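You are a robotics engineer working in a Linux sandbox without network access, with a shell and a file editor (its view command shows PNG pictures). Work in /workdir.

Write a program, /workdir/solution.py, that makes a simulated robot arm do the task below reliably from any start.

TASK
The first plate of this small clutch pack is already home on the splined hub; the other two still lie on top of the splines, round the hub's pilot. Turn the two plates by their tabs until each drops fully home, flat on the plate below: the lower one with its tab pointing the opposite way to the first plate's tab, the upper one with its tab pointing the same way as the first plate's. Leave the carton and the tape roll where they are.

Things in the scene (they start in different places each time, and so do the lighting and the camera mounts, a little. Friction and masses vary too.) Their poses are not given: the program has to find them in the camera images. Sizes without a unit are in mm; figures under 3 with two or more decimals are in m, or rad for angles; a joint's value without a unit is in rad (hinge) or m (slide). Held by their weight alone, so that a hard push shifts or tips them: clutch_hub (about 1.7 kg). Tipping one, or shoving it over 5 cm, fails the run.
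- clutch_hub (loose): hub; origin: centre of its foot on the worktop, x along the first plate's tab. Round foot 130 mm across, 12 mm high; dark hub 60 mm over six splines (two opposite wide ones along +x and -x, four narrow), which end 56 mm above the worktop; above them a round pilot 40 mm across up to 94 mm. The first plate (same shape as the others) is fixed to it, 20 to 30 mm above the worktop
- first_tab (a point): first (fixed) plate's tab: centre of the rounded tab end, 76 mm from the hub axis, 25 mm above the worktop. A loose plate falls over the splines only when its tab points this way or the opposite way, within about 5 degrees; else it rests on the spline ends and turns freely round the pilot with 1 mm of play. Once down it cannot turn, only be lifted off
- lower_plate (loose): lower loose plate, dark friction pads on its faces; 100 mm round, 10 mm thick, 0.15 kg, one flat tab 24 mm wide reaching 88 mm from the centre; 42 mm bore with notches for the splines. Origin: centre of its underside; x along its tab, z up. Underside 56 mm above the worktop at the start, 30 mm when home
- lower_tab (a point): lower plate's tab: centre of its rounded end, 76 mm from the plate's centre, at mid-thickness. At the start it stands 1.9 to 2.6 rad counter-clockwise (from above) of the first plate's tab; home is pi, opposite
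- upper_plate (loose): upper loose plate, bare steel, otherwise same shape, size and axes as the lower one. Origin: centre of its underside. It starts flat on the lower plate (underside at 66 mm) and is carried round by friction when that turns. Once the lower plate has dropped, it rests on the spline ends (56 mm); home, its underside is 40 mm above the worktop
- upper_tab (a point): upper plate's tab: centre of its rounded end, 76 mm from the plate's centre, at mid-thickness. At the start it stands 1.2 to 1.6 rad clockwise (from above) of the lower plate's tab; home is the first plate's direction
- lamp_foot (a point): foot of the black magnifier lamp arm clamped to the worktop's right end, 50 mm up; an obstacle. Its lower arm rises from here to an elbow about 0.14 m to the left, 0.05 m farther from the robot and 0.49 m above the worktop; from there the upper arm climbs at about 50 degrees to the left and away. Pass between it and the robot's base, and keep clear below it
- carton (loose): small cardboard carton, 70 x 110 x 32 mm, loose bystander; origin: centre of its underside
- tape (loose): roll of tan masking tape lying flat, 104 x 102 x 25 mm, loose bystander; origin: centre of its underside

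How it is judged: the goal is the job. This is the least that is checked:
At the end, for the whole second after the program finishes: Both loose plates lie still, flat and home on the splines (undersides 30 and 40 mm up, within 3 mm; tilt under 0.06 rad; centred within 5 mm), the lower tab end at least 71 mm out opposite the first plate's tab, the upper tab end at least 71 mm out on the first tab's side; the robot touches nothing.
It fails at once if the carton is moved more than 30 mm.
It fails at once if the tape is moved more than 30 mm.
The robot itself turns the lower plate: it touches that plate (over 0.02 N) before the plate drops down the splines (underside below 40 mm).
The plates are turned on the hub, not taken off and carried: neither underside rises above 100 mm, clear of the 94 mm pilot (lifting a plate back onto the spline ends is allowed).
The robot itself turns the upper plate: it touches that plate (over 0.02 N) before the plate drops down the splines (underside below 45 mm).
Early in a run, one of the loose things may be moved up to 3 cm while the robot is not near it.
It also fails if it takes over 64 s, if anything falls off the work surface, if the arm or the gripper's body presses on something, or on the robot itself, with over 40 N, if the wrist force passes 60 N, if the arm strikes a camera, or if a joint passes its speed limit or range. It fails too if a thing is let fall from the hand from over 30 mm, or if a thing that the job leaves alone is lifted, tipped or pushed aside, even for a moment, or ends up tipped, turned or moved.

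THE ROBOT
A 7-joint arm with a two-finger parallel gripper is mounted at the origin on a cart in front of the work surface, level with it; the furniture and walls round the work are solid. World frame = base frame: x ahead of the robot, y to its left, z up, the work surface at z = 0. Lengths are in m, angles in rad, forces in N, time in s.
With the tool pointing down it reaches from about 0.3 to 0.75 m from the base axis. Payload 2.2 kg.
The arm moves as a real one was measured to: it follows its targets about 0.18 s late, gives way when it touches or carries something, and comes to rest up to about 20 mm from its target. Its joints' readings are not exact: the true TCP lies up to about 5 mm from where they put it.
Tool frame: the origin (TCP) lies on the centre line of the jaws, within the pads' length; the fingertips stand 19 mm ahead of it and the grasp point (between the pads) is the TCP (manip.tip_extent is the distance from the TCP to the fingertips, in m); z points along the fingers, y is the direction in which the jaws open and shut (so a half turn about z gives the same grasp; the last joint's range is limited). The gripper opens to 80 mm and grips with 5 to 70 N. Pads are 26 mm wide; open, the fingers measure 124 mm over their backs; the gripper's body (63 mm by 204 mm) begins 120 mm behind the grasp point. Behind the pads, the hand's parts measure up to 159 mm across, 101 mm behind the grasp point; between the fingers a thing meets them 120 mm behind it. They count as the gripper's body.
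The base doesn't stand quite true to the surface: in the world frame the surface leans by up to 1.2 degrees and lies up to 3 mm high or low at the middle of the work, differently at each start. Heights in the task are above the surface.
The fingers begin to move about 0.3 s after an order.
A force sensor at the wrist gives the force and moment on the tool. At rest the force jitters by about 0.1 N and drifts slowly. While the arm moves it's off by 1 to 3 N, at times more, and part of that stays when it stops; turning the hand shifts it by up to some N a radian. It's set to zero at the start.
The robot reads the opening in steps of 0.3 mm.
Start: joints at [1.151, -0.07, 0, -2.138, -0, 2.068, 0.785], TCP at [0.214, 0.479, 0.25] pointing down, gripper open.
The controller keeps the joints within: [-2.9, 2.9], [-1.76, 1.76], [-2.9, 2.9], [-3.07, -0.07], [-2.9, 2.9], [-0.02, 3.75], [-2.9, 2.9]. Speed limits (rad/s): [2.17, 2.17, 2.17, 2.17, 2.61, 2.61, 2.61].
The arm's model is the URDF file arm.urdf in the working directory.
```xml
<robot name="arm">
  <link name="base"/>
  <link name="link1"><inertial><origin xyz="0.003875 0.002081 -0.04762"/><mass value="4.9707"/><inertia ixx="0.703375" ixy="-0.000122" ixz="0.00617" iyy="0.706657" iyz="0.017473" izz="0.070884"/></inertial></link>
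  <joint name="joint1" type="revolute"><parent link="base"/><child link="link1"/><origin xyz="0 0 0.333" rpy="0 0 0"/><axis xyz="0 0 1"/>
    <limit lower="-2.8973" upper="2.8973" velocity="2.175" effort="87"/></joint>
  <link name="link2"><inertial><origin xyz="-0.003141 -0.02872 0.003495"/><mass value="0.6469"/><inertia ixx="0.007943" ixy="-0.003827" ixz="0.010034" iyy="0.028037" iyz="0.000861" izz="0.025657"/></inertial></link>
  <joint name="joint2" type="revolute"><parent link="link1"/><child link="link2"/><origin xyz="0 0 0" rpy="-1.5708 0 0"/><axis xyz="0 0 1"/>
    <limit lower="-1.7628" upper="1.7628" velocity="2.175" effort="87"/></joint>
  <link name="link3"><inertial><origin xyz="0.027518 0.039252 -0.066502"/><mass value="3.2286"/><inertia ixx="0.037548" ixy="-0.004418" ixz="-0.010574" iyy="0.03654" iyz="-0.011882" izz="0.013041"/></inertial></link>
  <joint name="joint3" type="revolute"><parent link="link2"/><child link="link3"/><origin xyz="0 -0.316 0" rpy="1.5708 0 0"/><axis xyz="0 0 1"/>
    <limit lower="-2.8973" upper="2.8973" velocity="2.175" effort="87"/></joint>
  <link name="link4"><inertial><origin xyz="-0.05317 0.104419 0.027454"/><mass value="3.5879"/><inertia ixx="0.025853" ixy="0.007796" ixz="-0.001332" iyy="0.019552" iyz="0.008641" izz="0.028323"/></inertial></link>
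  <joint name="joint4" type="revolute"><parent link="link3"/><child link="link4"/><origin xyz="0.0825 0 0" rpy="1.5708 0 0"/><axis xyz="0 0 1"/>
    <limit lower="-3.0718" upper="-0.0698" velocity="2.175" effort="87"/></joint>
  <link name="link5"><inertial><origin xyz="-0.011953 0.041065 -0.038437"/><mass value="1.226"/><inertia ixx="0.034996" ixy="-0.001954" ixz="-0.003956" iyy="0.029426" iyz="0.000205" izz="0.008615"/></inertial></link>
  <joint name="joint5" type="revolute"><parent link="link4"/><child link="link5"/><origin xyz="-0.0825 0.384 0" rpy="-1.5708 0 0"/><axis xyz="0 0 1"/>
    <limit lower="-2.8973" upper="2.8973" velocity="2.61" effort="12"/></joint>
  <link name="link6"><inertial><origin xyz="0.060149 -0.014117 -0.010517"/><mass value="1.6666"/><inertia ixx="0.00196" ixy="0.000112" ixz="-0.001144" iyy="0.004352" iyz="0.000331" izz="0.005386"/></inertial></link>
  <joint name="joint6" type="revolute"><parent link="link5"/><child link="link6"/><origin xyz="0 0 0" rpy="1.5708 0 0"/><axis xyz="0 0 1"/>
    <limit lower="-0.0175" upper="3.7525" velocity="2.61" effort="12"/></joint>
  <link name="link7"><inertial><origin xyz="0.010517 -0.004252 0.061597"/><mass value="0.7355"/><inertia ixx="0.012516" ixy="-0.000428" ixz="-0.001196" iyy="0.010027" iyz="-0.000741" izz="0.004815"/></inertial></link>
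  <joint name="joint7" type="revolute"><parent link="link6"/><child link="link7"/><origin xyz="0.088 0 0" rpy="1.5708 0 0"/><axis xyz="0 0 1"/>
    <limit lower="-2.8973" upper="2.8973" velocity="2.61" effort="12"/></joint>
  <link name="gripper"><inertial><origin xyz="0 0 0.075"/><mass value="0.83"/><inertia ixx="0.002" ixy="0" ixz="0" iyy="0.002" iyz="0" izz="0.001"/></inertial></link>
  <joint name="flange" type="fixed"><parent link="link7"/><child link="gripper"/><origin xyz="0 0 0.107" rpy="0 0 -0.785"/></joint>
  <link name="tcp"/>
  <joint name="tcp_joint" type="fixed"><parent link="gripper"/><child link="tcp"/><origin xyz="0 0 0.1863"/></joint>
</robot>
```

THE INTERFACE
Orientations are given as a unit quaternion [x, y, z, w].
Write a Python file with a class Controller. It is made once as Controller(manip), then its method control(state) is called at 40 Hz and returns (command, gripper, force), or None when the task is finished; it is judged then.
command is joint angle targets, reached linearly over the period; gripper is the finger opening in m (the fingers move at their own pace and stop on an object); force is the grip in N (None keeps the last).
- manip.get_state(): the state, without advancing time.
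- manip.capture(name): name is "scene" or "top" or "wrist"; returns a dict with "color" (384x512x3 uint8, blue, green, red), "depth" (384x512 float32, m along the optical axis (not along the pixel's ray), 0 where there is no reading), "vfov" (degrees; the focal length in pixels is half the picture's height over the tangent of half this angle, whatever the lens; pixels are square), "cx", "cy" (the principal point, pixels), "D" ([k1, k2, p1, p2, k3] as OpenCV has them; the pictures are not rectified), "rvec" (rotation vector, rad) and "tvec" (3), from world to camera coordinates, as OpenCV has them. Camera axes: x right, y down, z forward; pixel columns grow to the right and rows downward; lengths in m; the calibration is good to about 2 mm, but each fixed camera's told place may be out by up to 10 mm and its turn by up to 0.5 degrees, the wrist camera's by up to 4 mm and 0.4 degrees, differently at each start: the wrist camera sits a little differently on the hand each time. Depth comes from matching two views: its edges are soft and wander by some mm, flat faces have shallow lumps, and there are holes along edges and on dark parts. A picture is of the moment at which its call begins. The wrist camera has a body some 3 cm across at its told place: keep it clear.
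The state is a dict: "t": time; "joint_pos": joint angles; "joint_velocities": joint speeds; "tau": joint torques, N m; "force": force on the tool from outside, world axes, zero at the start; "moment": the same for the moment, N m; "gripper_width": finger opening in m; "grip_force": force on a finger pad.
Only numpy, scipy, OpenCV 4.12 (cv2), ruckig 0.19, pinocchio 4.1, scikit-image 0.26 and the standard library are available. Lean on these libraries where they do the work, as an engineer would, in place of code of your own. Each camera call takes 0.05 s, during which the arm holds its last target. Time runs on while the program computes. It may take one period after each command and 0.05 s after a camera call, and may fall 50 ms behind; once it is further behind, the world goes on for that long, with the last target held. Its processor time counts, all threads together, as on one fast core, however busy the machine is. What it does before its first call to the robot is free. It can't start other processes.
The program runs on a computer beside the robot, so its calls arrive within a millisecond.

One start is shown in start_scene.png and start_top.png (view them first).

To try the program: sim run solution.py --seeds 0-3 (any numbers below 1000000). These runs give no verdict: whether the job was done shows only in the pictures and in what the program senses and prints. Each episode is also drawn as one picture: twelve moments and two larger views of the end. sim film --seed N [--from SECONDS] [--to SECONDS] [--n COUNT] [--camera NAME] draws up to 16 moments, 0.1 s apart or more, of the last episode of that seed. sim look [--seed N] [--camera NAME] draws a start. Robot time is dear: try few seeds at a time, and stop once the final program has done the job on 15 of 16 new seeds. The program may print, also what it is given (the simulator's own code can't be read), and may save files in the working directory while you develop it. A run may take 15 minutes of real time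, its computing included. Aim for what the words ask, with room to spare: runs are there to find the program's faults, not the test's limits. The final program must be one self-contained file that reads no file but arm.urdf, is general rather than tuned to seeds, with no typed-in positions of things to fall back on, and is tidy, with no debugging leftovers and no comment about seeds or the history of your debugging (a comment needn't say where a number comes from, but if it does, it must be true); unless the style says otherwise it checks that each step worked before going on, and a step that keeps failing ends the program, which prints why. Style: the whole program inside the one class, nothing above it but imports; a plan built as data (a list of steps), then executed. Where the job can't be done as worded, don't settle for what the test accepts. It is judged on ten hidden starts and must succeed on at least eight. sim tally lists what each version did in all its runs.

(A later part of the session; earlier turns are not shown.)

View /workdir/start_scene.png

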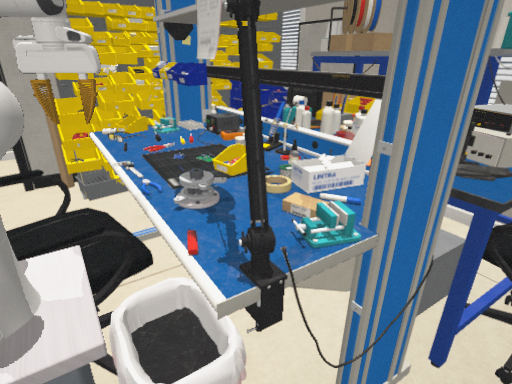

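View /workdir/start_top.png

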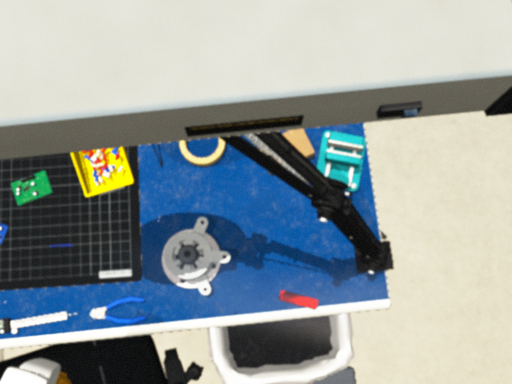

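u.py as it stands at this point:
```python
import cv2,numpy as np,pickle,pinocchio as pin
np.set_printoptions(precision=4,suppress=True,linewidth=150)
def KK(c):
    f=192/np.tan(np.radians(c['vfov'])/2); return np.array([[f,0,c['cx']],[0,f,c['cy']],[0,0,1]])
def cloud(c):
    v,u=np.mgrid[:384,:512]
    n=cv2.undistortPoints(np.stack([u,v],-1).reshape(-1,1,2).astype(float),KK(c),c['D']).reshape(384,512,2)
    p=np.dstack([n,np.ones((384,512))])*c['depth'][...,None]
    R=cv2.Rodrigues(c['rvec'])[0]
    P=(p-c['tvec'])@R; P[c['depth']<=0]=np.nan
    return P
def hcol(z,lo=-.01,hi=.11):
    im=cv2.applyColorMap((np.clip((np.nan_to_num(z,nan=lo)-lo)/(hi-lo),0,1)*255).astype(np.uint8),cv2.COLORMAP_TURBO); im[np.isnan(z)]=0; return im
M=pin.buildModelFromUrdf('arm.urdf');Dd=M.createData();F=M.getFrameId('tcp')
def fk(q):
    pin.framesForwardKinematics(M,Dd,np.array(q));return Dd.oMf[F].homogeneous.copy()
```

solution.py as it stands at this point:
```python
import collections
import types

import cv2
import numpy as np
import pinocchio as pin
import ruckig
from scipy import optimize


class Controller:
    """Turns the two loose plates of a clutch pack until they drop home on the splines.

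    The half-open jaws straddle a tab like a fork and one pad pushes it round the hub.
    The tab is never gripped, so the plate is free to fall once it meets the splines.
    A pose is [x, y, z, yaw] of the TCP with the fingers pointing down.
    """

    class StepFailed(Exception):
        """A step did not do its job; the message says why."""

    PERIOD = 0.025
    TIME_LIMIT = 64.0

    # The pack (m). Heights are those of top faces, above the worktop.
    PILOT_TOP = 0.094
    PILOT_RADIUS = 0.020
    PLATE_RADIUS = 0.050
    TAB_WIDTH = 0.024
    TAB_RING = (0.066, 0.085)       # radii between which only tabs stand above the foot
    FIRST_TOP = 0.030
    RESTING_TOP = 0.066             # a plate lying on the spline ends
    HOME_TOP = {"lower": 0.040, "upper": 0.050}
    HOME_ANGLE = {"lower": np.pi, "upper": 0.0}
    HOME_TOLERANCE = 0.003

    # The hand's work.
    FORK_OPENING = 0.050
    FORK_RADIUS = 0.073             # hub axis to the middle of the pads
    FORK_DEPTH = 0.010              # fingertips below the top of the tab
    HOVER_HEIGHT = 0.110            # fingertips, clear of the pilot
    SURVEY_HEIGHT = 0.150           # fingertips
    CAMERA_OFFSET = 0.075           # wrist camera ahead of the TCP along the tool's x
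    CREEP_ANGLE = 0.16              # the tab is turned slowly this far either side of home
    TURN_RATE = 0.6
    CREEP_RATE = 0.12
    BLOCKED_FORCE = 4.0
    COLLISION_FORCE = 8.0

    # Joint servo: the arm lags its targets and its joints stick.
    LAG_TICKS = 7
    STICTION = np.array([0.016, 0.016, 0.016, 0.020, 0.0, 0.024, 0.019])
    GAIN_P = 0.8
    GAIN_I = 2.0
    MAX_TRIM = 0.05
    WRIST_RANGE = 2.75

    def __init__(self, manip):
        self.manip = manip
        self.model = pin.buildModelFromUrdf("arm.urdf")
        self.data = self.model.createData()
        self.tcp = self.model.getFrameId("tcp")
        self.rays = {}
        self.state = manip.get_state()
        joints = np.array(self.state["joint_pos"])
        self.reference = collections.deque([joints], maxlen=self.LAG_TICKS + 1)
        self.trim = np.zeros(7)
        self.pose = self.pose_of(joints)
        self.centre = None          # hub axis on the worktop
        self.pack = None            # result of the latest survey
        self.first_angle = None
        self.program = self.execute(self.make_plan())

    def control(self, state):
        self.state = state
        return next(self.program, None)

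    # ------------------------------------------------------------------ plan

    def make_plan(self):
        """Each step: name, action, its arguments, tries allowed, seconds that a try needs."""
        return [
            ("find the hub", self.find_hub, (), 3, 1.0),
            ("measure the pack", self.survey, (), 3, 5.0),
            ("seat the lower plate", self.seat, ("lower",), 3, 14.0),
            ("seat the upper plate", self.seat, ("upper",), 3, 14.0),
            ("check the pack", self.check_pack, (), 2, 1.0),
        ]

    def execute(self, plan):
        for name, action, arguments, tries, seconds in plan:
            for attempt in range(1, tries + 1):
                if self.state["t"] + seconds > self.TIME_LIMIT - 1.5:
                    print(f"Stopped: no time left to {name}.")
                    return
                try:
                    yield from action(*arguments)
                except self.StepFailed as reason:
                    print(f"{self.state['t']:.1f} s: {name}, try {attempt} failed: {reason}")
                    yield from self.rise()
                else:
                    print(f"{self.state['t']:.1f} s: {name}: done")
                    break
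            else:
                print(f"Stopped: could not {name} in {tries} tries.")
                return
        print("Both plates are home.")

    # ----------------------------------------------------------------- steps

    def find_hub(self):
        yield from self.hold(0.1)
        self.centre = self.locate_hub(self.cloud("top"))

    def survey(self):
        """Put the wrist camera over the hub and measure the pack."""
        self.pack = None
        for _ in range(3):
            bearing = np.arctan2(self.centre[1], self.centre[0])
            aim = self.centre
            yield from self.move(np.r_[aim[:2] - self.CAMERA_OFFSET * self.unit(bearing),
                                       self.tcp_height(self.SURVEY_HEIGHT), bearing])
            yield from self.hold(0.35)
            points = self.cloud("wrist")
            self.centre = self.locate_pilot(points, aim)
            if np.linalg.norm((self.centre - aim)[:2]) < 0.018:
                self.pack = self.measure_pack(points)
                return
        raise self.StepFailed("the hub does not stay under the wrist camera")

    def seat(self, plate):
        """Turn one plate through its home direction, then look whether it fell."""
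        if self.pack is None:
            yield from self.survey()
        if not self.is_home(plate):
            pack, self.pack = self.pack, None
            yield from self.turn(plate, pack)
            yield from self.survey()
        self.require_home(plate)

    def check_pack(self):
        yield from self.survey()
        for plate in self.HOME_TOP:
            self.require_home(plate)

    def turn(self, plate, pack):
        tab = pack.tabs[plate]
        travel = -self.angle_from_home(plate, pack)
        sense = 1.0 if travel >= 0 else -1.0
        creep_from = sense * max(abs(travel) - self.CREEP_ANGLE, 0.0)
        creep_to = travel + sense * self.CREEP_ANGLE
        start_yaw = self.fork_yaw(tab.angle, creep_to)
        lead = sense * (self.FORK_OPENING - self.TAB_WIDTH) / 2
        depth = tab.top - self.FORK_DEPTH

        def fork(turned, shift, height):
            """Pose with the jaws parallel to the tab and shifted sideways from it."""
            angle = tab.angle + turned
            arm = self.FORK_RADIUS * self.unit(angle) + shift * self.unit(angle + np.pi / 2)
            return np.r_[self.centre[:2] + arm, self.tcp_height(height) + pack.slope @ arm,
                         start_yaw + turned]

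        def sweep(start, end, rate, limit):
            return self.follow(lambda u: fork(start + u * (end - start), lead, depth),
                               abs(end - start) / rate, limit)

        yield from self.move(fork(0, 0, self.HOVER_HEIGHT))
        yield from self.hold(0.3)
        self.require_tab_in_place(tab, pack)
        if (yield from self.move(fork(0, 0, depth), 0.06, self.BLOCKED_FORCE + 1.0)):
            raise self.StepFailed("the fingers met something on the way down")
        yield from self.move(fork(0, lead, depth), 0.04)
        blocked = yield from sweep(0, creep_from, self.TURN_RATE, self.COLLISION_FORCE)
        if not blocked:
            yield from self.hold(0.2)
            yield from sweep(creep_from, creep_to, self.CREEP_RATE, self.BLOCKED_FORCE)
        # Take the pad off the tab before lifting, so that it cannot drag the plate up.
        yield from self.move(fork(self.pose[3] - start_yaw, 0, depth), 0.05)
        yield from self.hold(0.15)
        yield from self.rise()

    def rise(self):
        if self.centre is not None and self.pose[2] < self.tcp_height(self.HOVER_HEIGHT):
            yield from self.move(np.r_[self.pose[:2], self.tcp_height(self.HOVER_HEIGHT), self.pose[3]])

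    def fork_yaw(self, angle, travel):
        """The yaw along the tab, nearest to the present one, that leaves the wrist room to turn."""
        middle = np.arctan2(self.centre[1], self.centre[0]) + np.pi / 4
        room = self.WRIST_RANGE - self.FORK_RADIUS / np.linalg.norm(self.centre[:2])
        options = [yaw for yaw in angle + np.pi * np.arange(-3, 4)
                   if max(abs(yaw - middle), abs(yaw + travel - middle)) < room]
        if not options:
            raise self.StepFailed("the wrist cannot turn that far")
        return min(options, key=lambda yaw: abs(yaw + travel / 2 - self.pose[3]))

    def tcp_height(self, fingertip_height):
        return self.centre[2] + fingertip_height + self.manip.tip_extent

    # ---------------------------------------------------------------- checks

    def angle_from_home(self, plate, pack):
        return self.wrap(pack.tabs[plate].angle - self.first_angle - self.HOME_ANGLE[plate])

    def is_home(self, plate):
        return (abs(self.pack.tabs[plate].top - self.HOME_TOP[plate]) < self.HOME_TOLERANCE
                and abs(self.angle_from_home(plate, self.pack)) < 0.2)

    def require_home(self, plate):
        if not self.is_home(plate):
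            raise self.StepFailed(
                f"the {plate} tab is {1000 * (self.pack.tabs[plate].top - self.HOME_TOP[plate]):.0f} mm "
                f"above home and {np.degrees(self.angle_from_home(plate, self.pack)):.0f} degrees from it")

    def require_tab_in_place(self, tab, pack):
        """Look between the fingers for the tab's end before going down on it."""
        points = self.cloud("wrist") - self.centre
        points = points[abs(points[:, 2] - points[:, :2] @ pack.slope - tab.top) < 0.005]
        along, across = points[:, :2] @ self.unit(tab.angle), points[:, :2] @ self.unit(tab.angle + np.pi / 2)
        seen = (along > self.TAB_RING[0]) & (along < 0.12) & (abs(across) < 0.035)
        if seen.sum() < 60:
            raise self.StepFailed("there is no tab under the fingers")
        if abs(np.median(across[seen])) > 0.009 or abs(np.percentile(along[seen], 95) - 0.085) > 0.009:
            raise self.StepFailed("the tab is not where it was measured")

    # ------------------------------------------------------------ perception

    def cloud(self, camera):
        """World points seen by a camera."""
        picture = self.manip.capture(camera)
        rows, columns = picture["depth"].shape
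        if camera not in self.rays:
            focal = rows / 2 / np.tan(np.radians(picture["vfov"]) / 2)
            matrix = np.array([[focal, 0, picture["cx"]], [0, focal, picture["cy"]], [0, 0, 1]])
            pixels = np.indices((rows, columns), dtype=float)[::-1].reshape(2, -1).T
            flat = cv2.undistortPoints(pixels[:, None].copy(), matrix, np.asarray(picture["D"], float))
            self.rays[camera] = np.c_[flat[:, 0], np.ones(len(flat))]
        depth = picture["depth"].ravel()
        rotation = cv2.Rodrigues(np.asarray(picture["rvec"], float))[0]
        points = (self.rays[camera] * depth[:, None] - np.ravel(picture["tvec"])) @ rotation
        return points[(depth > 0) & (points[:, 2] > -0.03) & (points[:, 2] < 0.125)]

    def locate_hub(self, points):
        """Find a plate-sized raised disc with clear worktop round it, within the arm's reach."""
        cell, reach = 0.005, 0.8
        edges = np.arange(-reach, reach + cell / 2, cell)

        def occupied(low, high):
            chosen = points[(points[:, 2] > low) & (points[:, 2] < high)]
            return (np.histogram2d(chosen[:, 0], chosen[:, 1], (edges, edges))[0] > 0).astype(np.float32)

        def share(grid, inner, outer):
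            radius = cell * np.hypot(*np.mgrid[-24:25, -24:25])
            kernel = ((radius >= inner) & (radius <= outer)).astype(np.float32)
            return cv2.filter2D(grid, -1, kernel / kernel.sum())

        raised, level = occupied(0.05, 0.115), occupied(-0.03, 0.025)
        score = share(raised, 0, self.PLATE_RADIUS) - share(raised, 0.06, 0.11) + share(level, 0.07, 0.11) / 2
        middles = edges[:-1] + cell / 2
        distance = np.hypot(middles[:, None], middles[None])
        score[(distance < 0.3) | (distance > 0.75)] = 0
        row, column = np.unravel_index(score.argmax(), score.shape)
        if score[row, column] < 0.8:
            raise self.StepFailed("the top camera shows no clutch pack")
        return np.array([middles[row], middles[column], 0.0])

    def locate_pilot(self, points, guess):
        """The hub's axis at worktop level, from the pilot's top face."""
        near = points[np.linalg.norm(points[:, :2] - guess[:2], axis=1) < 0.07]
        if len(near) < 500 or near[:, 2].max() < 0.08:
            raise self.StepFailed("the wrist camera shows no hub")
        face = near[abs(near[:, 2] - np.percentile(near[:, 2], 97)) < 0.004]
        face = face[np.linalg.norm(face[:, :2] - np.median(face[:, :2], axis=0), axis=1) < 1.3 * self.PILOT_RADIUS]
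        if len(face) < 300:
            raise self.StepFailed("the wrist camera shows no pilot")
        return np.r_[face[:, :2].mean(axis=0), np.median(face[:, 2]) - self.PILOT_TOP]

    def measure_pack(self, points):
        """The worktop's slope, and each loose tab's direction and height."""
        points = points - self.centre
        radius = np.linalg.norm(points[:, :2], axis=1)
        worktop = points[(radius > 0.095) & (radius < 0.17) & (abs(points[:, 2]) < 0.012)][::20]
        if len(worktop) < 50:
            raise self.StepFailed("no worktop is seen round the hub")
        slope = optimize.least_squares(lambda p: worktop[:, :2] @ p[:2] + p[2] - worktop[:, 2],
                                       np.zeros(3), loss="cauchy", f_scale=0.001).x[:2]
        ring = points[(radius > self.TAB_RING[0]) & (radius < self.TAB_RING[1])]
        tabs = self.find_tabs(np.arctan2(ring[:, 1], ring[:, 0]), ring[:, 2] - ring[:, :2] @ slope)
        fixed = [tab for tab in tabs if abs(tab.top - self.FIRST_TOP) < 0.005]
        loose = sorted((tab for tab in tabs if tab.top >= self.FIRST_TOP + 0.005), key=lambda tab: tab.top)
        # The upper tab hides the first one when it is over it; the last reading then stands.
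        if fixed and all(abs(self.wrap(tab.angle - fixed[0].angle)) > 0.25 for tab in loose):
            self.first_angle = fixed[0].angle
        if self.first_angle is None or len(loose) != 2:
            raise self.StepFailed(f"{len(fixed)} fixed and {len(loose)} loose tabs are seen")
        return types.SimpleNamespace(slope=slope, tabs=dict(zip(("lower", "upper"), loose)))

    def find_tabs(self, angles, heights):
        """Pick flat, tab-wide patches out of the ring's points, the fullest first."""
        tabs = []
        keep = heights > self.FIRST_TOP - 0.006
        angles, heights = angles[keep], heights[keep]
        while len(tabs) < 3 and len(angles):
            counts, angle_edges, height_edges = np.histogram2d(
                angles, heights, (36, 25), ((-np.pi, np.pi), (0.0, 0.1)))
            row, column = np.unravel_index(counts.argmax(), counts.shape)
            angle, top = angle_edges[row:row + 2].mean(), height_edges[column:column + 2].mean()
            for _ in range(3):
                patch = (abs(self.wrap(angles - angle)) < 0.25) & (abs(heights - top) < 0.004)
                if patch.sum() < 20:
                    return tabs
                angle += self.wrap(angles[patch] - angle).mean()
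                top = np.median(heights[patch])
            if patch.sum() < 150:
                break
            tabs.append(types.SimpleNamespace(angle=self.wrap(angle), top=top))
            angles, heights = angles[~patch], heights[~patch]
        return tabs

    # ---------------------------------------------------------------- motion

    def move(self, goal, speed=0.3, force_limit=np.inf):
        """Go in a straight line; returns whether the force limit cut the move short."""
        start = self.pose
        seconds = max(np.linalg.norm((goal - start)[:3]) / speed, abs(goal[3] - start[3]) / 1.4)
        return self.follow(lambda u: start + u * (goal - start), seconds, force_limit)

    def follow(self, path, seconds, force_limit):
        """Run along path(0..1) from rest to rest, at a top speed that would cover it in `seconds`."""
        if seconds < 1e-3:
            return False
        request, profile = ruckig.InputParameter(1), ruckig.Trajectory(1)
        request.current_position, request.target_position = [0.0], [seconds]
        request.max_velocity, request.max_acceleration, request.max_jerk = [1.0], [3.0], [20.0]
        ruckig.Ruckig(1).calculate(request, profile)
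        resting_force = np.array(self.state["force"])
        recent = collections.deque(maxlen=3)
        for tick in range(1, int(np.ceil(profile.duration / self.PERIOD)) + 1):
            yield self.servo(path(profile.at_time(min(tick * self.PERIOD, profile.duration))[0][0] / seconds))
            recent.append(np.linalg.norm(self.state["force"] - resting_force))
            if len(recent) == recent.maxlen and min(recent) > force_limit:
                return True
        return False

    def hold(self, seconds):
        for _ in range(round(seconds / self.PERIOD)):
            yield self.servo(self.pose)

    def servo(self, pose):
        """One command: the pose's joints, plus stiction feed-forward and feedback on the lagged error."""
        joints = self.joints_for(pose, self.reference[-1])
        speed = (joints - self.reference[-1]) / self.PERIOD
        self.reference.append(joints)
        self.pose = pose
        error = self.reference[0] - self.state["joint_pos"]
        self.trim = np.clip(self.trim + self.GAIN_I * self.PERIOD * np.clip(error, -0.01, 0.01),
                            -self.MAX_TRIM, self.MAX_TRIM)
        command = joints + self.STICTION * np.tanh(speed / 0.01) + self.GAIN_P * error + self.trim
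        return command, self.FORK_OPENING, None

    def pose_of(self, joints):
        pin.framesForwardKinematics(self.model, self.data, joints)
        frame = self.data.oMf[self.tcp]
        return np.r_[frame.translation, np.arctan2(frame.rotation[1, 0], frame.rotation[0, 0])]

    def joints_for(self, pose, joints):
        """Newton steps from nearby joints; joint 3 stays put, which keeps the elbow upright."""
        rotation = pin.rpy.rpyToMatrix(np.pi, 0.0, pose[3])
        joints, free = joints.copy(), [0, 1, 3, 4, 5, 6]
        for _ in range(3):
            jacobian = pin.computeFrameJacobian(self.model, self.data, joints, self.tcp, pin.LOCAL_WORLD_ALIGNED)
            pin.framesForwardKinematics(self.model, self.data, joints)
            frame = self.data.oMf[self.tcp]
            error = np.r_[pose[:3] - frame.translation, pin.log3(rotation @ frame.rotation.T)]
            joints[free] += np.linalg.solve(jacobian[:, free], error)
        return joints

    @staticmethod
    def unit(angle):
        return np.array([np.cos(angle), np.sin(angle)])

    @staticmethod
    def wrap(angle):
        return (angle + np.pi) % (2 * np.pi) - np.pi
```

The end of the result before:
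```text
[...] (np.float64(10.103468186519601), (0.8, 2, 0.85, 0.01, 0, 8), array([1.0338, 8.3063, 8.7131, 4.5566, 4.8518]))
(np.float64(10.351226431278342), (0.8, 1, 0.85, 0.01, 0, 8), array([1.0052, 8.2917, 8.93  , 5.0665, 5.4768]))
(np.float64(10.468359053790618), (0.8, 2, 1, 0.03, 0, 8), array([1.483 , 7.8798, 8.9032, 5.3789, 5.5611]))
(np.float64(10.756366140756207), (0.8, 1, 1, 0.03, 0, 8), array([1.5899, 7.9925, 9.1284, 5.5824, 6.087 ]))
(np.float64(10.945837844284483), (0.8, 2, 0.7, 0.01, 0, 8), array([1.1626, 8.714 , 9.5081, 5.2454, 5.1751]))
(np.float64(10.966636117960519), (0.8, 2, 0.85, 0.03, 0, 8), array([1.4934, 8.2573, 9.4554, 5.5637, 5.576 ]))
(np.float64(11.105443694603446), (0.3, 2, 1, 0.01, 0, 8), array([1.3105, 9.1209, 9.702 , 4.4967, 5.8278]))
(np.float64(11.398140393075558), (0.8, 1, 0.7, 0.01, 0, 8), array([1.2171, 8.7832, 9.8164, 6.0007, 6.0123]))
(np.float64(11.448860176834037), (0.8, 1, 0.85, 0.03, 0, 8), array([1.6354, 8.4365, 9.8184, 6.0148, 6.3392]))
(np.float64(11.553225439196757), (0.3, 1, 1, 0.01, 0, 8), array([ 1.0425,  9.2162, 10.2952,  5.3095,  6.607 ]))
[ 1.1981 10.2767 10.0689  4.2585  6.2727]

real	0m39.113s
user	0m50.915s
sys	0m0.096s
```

```bash
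cd /workdir; cat > id2.py <<'E'
from u import *
from scipy.optimize import least_squares
from scipy.signal import savgol_filter as sg
def arr(log,cf):
    log=log[:-1];t=np.array([l[0]['t'] for l in log]);tt=np.arange(t[0],t[-1],.025)
    f=lambda X:np.array([np.interp(tt,t,x) for x in np.array(X).T]).T
    return f([l[0]['joint_pos'] for l in log]),f([cf(l) for l in log]),f([l[0]['tau'] for l in log])
D=[arr(pickle.load(open(f'data/run_{n}.pkl','rb'))[0],lambda l:l[3]) for n in(512718,487788)]+[arr(pickle.load(open(f'data/probe_{n}.pkl','rb'))[0],lambda l:l[1]+l[2]) for n in(2140,2795)]
for d in(1,2,3,4):
    A=[];B=[]
    for Q,C,TAU in D:
        V=sg(Q,5,2,1,.025,axis=0);AC=sg(Q,7,3,2,.025,axis=0)
        for i in range(6,len(Q)-4):
            J=pin.computeFrameJacobian(M,Dd,Q[i],F,pin.LOCAL_WORLD_ALIGNED).copy();e=C[i-d]-Q[i];v=V[i];m=pin.crba(M,Dd,Q[i]);m=np.triu(m)+np.triu(m,1).T
            L=J[:3].T@J[:3];R=J[3:].T@J[3:]
            a=np.c_[np.diag(e),L@e,R@e,-np.diag(v),-L@v,-R@v,-np.diag(np.sign(v)),np.eye(7),-m@AC[i],-AC[i]];k=abs(v)>.01
            A.append(a[k])
    A=np.vstack(A);fix=7
    x=np.linalg.lstsq(np.delete(A,fix,1),-750*A[:,fix],rcond=None)[0];x=np.insert(x,fix,750)
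    print(d,np.std(A@x),'Kq',x[:7].round(1),'Kx',x[7:9].round(1),'Dq',x[9:16].round(1),x[16:18].round(1),'f',x[18:25].round(2),'b',x[25:32].round(2),'M',x[32:].round(2))
E
python id2.py
```

```text
1 1.003749211911823 Kq [ 13.   56.8  80.  -39.7  -0.   52.4   4.3] Kx [750.  -15.2] Dq [  2.3  10.5 -16.5  -4.9  -0.   11.6   1.2] [119.9  -3.1] f [ 0.94  1.23  0.65  0.17  0.    0.65 -0.2 ] b [-0.46  3.26 -0.55 -1.81  0.    0.02  0.01] M [ 3.19 -0.12]
2 0.7717753366319658 Kq [ 53.5  72.2  79.9 -18.4  -0.   77.4  23.7] Kx [750.   -8.6] Dq [ 6.7 12.9 -4.2  0.3  0.  13.7  3.9] [106.2  -1.6] f [1.25 1.53 0.61 0.54 0.   1.43 0.28] b [-0.43  3.58 -0.6  -1.79  0.    0.17 -0.1 ] M [2.88 0.14]
3 0.601567848986689 Kq [73.1 74.2 71.8 -1.9 -0.  99.  28.8] Kx [750.   -4.8] Dq [ 6.1 12.4  8.5  3.4 -0.  14.5  4. ] [94.5 -0.8] f [ 1.44  1.57  0.46  0.83 -0.    2.09  0.44] b [-0.41  3.65 -0.67 -1.78  0.    0.32 -0.14] M [2.43 0.15]
4 0.5472763611044618 Kq [ 59.5  61.   58.3   5.1   0.  111.7   1.9] Kx [750.   -9.4] Dq [ 0.8  9.3 21.1  3.8 -0.  13.7  0.5] [86.2 -1.3] f [ 1.38  1.29  0.16  1.    0.    2.38 -0.13] b [-0.43  3.41 -0.78 -1.74  0.    0.44  0.01] M [1.81 0.03]
```

```bash
cd /workdir; cat > id3.py <<'E'
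from u import *
from scipy.optimize import least_squares
exec(open('id2.py').read().split('for d in(1,2')[0].split('as sg\n')[1])
def mats(Q):
    Js=np.array([pin.computeFrameJacobian(M,Dd,q,F,pin.LOCAL_WORLD_ALIGNED).copy() for q in Q]);Ms=[]
    Jf=np.array([pin.computeFrameJacobian(M,Dd,q,M.getFrameId('gripper'),pin.LOCAL_WORLD_ALIGNED).copy() for q in Q])
    for q in Q: m=pin.crba(M,Dd,q);Ms.append(np.triu(m)+np.triu(m,1).T)
    g=lambda J:np.einsum('nij,nik->njk',J,J)
    return g(Js[:,:3]),g(Jf[:,:3]),g(Js[:,3:]),np.array(Ms)
KQ=np.array([40,30,50,25,35,25,10.]);DQ=np.array([4,6,5,5,3,2,1.])
def plant(x,mt):  # x batched
    L,Lf,R,Ms=mt
    def step(i,q,v,u):
        Li=L[i]*x[:,0,None,None]+Lf[i]*(1-x[:,0,None,None])
        K=np.eye(7)*(KQ*x[:,1,None])[:,None]+Li*x[:,2,None,None]+R[i]*x[:,3,None,None]
        Dm=np.eye(7)*(DQ*x[:,4,None])[:,None]+Li*x[:,5,None,None]+R[i]*x[:,6,None,None]
        m=Ms[i]+np.eye(7)*x[:,7,None,None];f=x[:,9:16];b=x[:,16:23];h=.0125
        for _ in range(2):
            rhs=(m@v[...,None])[...,0]+h*((K@(u-q)[...,None])[...,0]+b);A=m+h*Dm;w=v
            for _ in range(4): w=np.linalg.solve(A+np.eye(7)*(h*f/np.sqrt(w*w+(.003)**2))[:,None],rhs[...,None])[...,0]
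            v=w;q=q+h*v
        return q,v
    return step
def delayed(C,i,x):
    k=np.floor(x[:,8]).astype(int);fr=(x[:,8]-k)[:,None];return C[np.maximum(i-k,0)]*(1-fr)+C[np.maximum(i-k-1,0)]*fr
MT=[mats(d[0]) for d in D]
def res(X):
    o=[]
    for n in(0,1,2):
        Q,C,_=D[n];st=plant(X,MT[n]);q=np.tile(Q[0],(len(X),1));v=0*q
        for i in range(len(Q)): o.append(q-Q[i]);q,v=st(i,q,v,delayed(C,i,X))
    return np.hstack(o)
if __name__=='__main__':
    x=np.r_[0,1,750,15,1,37,2,.1,1.5,[1.,1.2,.8,1.,.6,.6,.4],np.zeros(7)];sc=np.r_[1,1,500,15,1,30,2,.1,1,np.ones(14)]
    def jac(x): r=res(np.vstack([x,x+np.diag(sc*1e-3)]));return ((r[1:]-r[0])/(sc*1e-3)[:,None]).T
    lo=np.r_[-1,np.zeros(15),-9*np.ones(7)];lo[0]=-1
    r=least_squares(lambda x:res(x[None])[0],x+1e-3,jac,bounds=(lo,np.inf),x_scale=sc,max_nfev=25);print(r.x,r.fun.reshape(-1,7).std(0));np.save('x.npy',r.x)
E
time python id3.py
```

```text
[ -0.0575   0.7795 327.937   11.8879   0.8492  32.5131   1.5789   0.0366   3.0001   0.7147   0.9107   0.8995   0.776   27.3659   0.6042   0.3513
  -0.0939   1.5485  -0.2894  -0.6362   0.0075  -0.0398  -0.0629] [0.0016 0.002  0.0019 0.0021 0.     0.0026 0.0012]

real	0m18.385s
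user	0m32.952s
sys	0m0.060s
```

```bash
cd /workdir; cat > id4.py <<'E'
from id3 import *
import itertools
x=np.load('x.npy');x[13]=.6
log=pickle.load(open('data/run_487788.pkl','rb'))[0]
R=np.array([l[1] for l in log]);mt=mats(R);Js=np.array([pin.computeFrameJacobian(M,Dd,q,F,pin.LOCAL_WORLD_ALIGNED).copy() for q in R]);z=np.array([fk(q)[2,3] for q in R])
G=np.array(list(itertools.product((0,.3,.6),(1,2,3),(.8,1),(.004,.01,.025),(7,8,9),(0,.004,.008))));X=np.tile(x,(len(G),1));st=plant(X,mt)
sp=np.diff(R,axis=0,prepend=R[:1])*40;ac=np.diff(sp,axis=0,prepend=sp[:1])*40;q=np.tile(R[0],(len(G),1));v=0*q;tr=0*q;C=np.zeros((len(R),len(G),7));E=[]
fr=np.array([.7,.9,.9,.8,.6,.6,.35])
for i in range(len(R)):
    K=np.diag(.78*KQ)+330*mt[1][i]+12*mt[2][i];e=R[np.maximum(i-G[:,4].astype(int),0)]-q;tr=tr+G[:,1:2]*.025*np.clip(e,-.01,.01)
    C[i]=R[i]+np.linalg.solve(K,(G[:,2:3]*fr*np.tanh(sp[i]/G[:,3:4])).T).T+G[:,:1]*e+tr+G[:,5:]*ac[i];E.append(e@Js[i,:3].T)
    q,v=st(i,q,v,C[max(i-3,0)])
E=np.linalg.norm(np.array(E),axis=2)*1e3;m=z<.125
s=np.sqrt((E[m]**2).mean(0))
for k in np.argsort(s+.3*E[m].max(0))[:25]:print(G[k],s[k].round(2),E[m][:,k].max().round(1),E[:,k].max().round(1))
E
time python id4.py
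```

```text
[0.6   1.    1.    0.004 9.    0.   ] 0.77 1.6 9.4
[0.6   1.    1.    0.004 8.    0.004] 0.74 2.2 13.3
[0.6  1.   1.   0.01 9.   0.  ] 0.85 1.8 9.2
[0.3   1.    1.    0.004 9.    0.   ] 0.85 1.9 10.2
[0.6   1.    1.    0.01  8.    0.004] 0.83 2.0 13.0
[0.3  1.   1.   0.01 9.   0.  ] 0.95 1.9 10.1
[0.3   1.    1.    0.004 8.    0.004] 0.81 2.4 13.5
[0.6   2.    1.    0.004 9.    0.   ] 0.76 2.6 9.7
[0.6  2.   1.   0.01 9.   0.  ] 0.87 2.4 9.5
[0.3   1.    1.    0.01  8.    0.004] 0.94 2.2 13.2
[0.    1.    1.    0.004 9.    0.   ] 1.0 2.3 12.8
[0.    1.    1.    0.004 8.    0.004] 0.94 2.5 14.1
[0.6   2.    1.    0.004 8.    0.004] 0.78 3.2 13.4
[0.6   2.    1.    0.01  8.    0.004] 0.87 2.9 13.0
[0.   1.   1.   0.01 9.   0.  ] 1.11 2.1 12.8
[0.6   3.    1.    0.004 9.    0.   ] 0.81 3.1 10.0
[0.6   1.    0.8   0.004 9.    0.   ] 0.98 2.6 9.5
[0.6   1.    1.    0.004 7.    0.008] 0.93 2.9 17.9
[0.6   1.    1.    0.004 9.    0.004] 0.86 3.2 8.8
[0.6  3.   1.   0.01 9.   0.  ] 0.94 3.0 9.6
[0.6   1.    1.    0.004 8.    0.008] 0.86 3.3 13.7
[0.3   2.    1.    0.004 9.    0.   ] 0.89 3.2 10.2
[0.6   2.    1.    0.004 9.    0.004] 0.88 3.3 9.0
[0.    1.    1.    0.01  8.    0.004] 1.1 2.6 13.8
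[0.3   1.    1.    0.004 9.    0.004] 0.94 3.2 9.7

real	0m3.193s
user	0m3.541s
sys	0m0.256s
```

```bash
cd /workdir; python - <<'E'
s=open('solution.py').read()
def rep(a,b):
    global s
    assert s.count(a)==1,a
    s=s.replace(a,b)
rep('''    # Joint servo: the arm lags its targets and its joints stick.
    LAG_TICKS = 7
    STICTION = np.array([0.016, 0.016, 0.016, 0.020, 0.0, 0.024, 0.019])
    GAIN_P = 0.8
    GAIN_I = 2.0
''','''    # The arm follows its targets late, through springs at the joints and at the flange,
    # against dry friction. Stiffness and friction are rounded fits to logged motion.
    LAG_TICKS = 9
    JOINT_STIFFNESS = np.array([31.0, 23.0, 39.0, 20.0, 27.0, 20.0, 8.0])
    FLANGE_STIFFNESS = np.array([330.0, 330.0, 330.0, 12.0, 12.0, 12.0])
    FRICTION = np.array([0.7, 0.9, 0.9, 0.8, 0.0, 0.6, 0.35])
    GAIN_P = 0.5
    GAIN_I = 1.0
''')
rep('''        self.rays = {}
''','''        self.flange = self.model.getFrameId("gripper")
        self.rays = {}
''')
rep('''        command = joints + self.STICTION * np.tanh(speed / 0.01) + self.GAIN_P * error + self.trim
        return command, self.FORK_OPENING, None
''','''        jacobian = pin.computeFrameJacobian(self.model, self.data, joints, self.flange, pin.LOCAL_WORLD_ALIGNED)
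        stiffness = np.diag(self.JOINT_STIFFNESS) + jacobian.T * self.FLANGE_STIFFNESS @ jacobian
        against_friction = np.linalg.solve(stiffness, self.FRICTION * np.tanh(speed / 0.005))
        return joints + against_friction + self.GAIN_P * error + self.trim, self.FORK_OPENING, None
''')
rep("plus stiction feed","plus friction feed")
rep('''    CREEP_ANGLE = 0.16              # the tab is turned slowly this far either side of home
''','''    CREEP_BEFORE = 0.20             # the tab is turned slowly from this far before home (rad)
    CREEP_PAST = 0.14               # to this far past it
''')
rep("abs(travel) - self.CREEP_ANGLE","abs(travel) - self.CREEP_BEFORE")
rep("sense * self.CREEP_ANGLE","sense * self.CREEP_PAST")
rep('''        yield from self.hold(0.3)
        self.require''','''        yield from self.hold(0.4)
        self.require''')
rep("            yield from self.hold(0.2)\n","            yield from self.hold(0.3)\n")
rep("self.hold(0.15)","self.hold(0.25)")
rep("self.hold(0.35)","self.hold(0.4)")
s=s.replace("3, 14.0)","3, 15.0)")
open('solution.py','w').write(s)
E
cat >> dbg_tail.py <<'E'
    def require_tab_in_place(self,tab,pack):
        points = self.cloud("wrist") - self.centre
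        points = points[abs(points[:, 2] - points[:, :2] @ pack.slope - tab.top) < 0.005]
        along, across = points[:, :2] @ self.unit(tab.angle), points[:, :2] @ self.unit(tab.angle + np.pi / 2)
        seen = (along > self.TAB_RING[0]) & (along < 0.12) & (abs(across) < 0.035)
        if seen.any(): print('     hover n',seen.sum(),'across %.1f along %.1f dz %.1f camera %s'%(np.median(across[seen])*1e3,np.percentile(along[seen],95)*1e3-85,1e3*np.median((points[:, 2] - points[:, :2] @ pack.slope - tab.top)[seen]),'out' if np.cos(self.pose[3]-tab.angle)>0 else 'in'))
        super().require_tab_in_place(tab,pack)
E
cat solution.py dbg_tail.py > dbg.py; sim run dbg.py --seeds 2-7
```

```text
seed 2: ran (30.57 s)
  peaks (forces smoothed over 0.04 s; joint_speed as a share of its limit): {'wrist_N': 1.84, 'joint_speed': 0.58}
  printed:
    0.1 s: find the hub: done
       t=2.2 c [474.9 216.9   2.8] first -148.0 {'lower': (111.8, 65.1), 'upper': (23.1, 76.0)}
    2.2 s: measure the pack: done
         hover n 484 across 3.9 along -2.8 dz -0.6 camera out
         4.0-5.5 lim 5 hit False peakF 2.2 err xy 2.1 z -2.4..2.1
         6.3-8.4 lim 8 hit False peakF 3.2 err xy 2.0 z 0.3..1.0
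         8.8-12.1 lim 4 hit False peakF 1.7 err xy 2.1 z -1.5..0.8
       t=15.2 c [474.9 216.7   2.8] first -147.7 {'lower': (-179.4, 39.3), 'upper': (89.6, 66.1)}
    15.2 s: seat the lower plate: done
         hover n 665 across 6.0 along 3.2 dz -0.9 camera in
         17.3-18.8 lim 5 hit False peakF 1.8 err xy 1.3 z -1.8..0.8
         19.7-22.4 lim 8 hit False peakF 2.6 err xy 1.7 z -0.2..0.4
         22.8-26.1 lim 4 hit False peakF 1.1 err xy 1.1 z -0.1..0.3
       t=28.8 c [474.8 216.8   2.7] first -147.7 {'lower': (179.8, 39.3), 'upper': (0.6, 50.0)}
    28.8 s: seat the upper plate: done
       t=29.2 c [474.8 216.9   2.7] first -147.7 {'lower': (179.7, 39.3), 'upper': (1.0, 50.2)}
    29.2 s: check the pack: done
    Both plates are home.
    data/run_482723.pkl
seed 3: ran (30.7 s)
  peaks (forces smoothed over 0.04 s; joint_speed as a share of its limit): {'wrist_N': 1.82, 'joint_speed': 0.61}
  printed:
    0.1 s: find the hub: done
       t=2.2 c [461.6 214.9   0.5] first 28.8 {'lower': (115.7, 65.1), 'upper': (36.2, 75.8)}
    2.2 s: measure the pack: done
         hover n 625 across -2.7 along 1.1 dz 0.6 camera in
         3.9-5.4 lim 5 hit False peakF 1.6 err xy 1.1 z -1.6..0.8
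         6.3-8.3 lim 8 hit False peakF 2.3 err xy 1.8 z 0.1..0.7
         8.6-11.9 lim 4 hit False peakF 1.2 err xy 1.3 z -0.6..0.6
       t=14.7 c [461.5 215.1   0.6] first 28.8 {'lower': (177.6, 39.6), 'upper': (97.0, 66.1)}
    14.7 s: seat the lower plate: done
         hover n 639 across -2.3 along 0.8 dz 0.5 camera out
         16.9-18.4 lim 5 hit False peakF 1.9 err xy 1.6 z -1.2..0.6
         19.2-22.2 lim 8 hit False peakF 2.7 err xy 1.1 z 0.3..0.8
         22.5-25.8 lim 4 hit False peakF 1.8 err xy 1.4 z -0.7..0.4
       t=28.9 c [461.5 214.8   0.6] first 28.8 {'lower': (177.6, 39.7), 'upper': (2.6, 50.0)}
    28.9 s: seat the upper plate: done
       t=29.4 c [461.4 214.8   0.6] first 28.8 {'lower': (177.5, 39.7), 'upper': (2.5, 49.9)}
    29.4 s: check the pack: done
    Both plates are home.
    data/run_462713.pkl
seed 4: ran (30.75 s)
  peaks (forces smoothed over 0.04 s; joint_speed as a share of its limit): {'wrist_N': 1.91, 'joint_speed': 0.58}
  printed:
    0.1 s: find the hub: done
       t=2.3 c [533.  238.4   2. ] first -150.7 {'lower': (115.5, 65.1), 'upper': (34.6, 76.3)}
    2.3 s: measure the pack: done
         hover n 623 across 0.5 along 0.5 dz 0.2 camera out
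         4.0-5.5 lim 5 hit False peakF 1.6 err xy 2.1 z -2.1..2.4
         6.3-8.3 lim 8 hit False peakF 3.1 err xy 0.9 z 0.5..0.9
         8.7-12.0 lim 4 hit False peakF 1.3 err xy 1.4 z -1.2..0.6
       t=15.1 c [533.  238.1   2. ] first -150.8 {'lower': (-179.2, 38.9), 'upper': (96.8, 66.3)}
    15.1 s: seat the lower plate: done
         hover n 679 across 0.8 along 2.0 dz -0.1 camera in
         17.3-18.8 lim 5 hit False peakF 2.3 err xy 1.2 z -1.9..1.4
         19.6-22.6 lim 8 hit False peakF 2.5 err xy 1.9 z -0.3..0.3
         22.9-26.2 lim 4 hit False peakF 1.1 err xy 1.9 z -0.0..0.3
       t=28.9 c [533.  238.3   2. ] first -150.8 {'lower': (179.3, 39.0), 'upper': (0.1, 50.3)}
    28.9 s: seat the upper plate: done
       t=29.4 c [533.  238.3   1.9] first -150.8 {'lower': (179.5, 38.9), 'upper': (0.3, 50.2)}
    29.4 s: check the pack: done
    Both plates are home.
    data/run_522743.pkl
seed 5: ran (32.6 s)
  peaks (forces smoothed over 0.04 s; joint_speed as a share of its limit): {'wrist_N': 1.78, 'joint_speed': 0.59}
  printed:
    0.1 s: find the hub: done
       t=2.2 c [524.  259.8   3.3] first -77.3 {'lower': (110.6, 64.7), 'upper': (24.2, 76.5)}
    2.2 s: measure the pack: done
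         hover n 655 across 1.2 along 2.0 dz 0.4 camera out
         3.7-5.2 lim 5 hit False peakF 1.6 err xy 4.3 z -0.8..2.1
         6.0-8.2 lim 8 hit False peakF 2.6 err xy 2.4 z -0.1..0.6
         8.5-11.8 lim 4 hit False peakF 2.7 err xy 3.0 z -1.0..0.6
       t=15.5 c [524.  259.4   3.3] first -77.6 {'lower': (179.5, 38.6), 'upper': (91.8, 65.7)}
    15.5 s: seat the lower plate: done
         hover n 526 across 2.7 along -1.0 dz 0.2 camera in
         18.6-20.1 lim 5 hit False peakF 1.4 err xy 1.0 z -1.5..1.2
         20.9-23.7 lim 8 hit False peakF 2.9 err xy 1.1 z -0.4..-0.0
         24.0-27.4 lim 4 hit False peakF 1.2 err xy 0.9 z -0.2..0.2
       t=30.8 c [523.9 259.6   3.2] first -77.6 {'lower': (179.9, 38.6), 'upper': (3.6, 50.6)}
    30.8 s: seat the upper plate: done
       t=31.2 c [524.  259.5   3.2] first -77.6 {'lower': (179.8, 38.7), 'upper': (3.7, 50.7)}
    31.2 s: check the pack: done
    Both plates are home.
    data/run_522763.pkl
seed 6: ran (42.6 s)
  peaks (forces smoothed over 0.04 s; joint_speed as a share of its limit): {'wrist_N': 2.64, 'joint_speed': 0.51}
  printed:
    0.1 s: find the hub: done
       t=2.3 c [500.6 222.7   9.9] first -46.0 {'lower': (123.1, 65.1), 'upper': (50.4, 75.8)}
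    2.3 s: measure the pack: done
         hover n 663 across -2.2 along 1.9 dz 1.1 camera out
         3.9-5.4 lim 5 hit False peakF 1.7 err xy 2.4 z -2.1..2.3
         6.2-8.1 lim 8 hit False peakF 2.1 err xy 1.9 z -0.3..0.5
         8.3-11.7 lim 4 hit False peakF 2.0 err xy 1.6 z -0.7..0.2
       t=15.8 c [500.5 222.3   9.9] first -45.6 {'lower': (176.7, 39.6), 'upper': (104.0, 65.9)}
    15.8 s: seat the lower plate: done
         hover n 680 across -0.9 along 2.5 dz 0.9 camera out
         17.2-18.7 lim 5 hit False peakF 1.5 err xy 4.5 z -1.3..2.0
         19.5-22.7 lim 8 hit False peakF 2.4 err xy 0.8 z -0.7..0.5
         23.0-26.3 lim 4 hit False peakF 1.5 err xy 1.2 z -0.3..0.2
       t=29.9 c [500.5 222.4   9.9] first -45.6 {'lower': (176.9, 39.5), 'upper': (6.0, 53.9)}
    29.9 s: seat the upper plate, try 1 failed: the upper tab is 4 mm above home and 6 degrees from it
         hover n 507 across 1.6 along -2.1 dz -0.1 camera out
         31.6-33.4 lim 5 hit False peakF 2.2 err xy 0.6 z -2.6..2.1
         34.5-37.0 lim 4 hit False peakF 2.7 err xy 2.9 z -0.1..0.4
       t=40.6 c [500.3 221.9   9.9] first -45.6 {'lower': (175.4, 39.5), 'upper': (-6.4, 50.2)}
    40.6 s: seat the upper plate: done
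       t=41.2 c [500.2 222.   10. ] first -45.6 {'lower': (175.2, 39.5), 'upper': (-6.4, 50.2)}
    41.2 s: check the pack: done
    Both plates are home.
    data/run_502723.pkl
seed 7: ran (30.75 s)
  peaks (forces smoothed over 0.04 s; joint_speed as a share of its limit): {'wrist_N': 1.84, 'joint_speed': 0.58}
  printed:
    0.1 s: find the hub: done
       t=2.2 c [504.6 267.6   7.2] first -98.9 {'lower': (141.7, 64.9), 'upper': (56.6, 76.3)}
    2.2 s: measure the pack: done
         hover n 666 across -0.5 along 1.8 dz 1.1 camera out
         3.6-5.1 lim 5 hit False peakF 2.2 err xy 4.6 z -0.9..2.1
         6.0-7.2 lim 8 hit False peakF 2.5 err xy 1.2 z 0.0..0.2
         7.5-10.9 lim 4 hit False peakF 1.4 err xy 1.3 z -0.5..0.3
       t=14.2 c [504.5 267.3   7.1] first -99.1 {'lower': (176.1, 38.7), 'upper': (92.1, 65.9)}
    14.2 s: seat the lower plate: done
         hover n 776 across -0.3 along 5.2 dz 0.4 camera in
         17.0-18.5 lim 5 hit False peakF 1.7 err xy 1.0 z -1.6..1.2
         19.3-22.2 lim 8 hit False peakF 3.2 err xy 1.2 z -0.6..0.3
         22.5-25.8 lim 4 hit False peakF 1.1 err xy 0.7 z -0.1..0.4
       t=28.9 c [504.6 267.2   7.2] first -99.1 {'lower': (176.0, 38.6), 'upper': (1.6, 50.9)}
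    28.9 s: seat the upper plate: done
       t=29.4 c [504.6 267.2   7.2] first -99.1 {'lower': (176.0, 38.7), 'upper': (1.5, 50.9)}
    29.4 s: check the pack: done
    Both plates are home.
    data/run_507773.pkl
seed 2 drawn, picture: /workdir/pics/film_14_2.png
seed 3 drawn, picture: /workdir/pics/film_14_3.png
seed 4 drawn, picture: /workdir/pics/film_14_4.png
seed 5 drawn, picture: /workdir/pics/film_14_5.png
seed 6 drawn, picture: /workdir/pics/film_14_6.png
seed 7 drawn, picture: /workdir/pics/film_14_7.png
6 run
```

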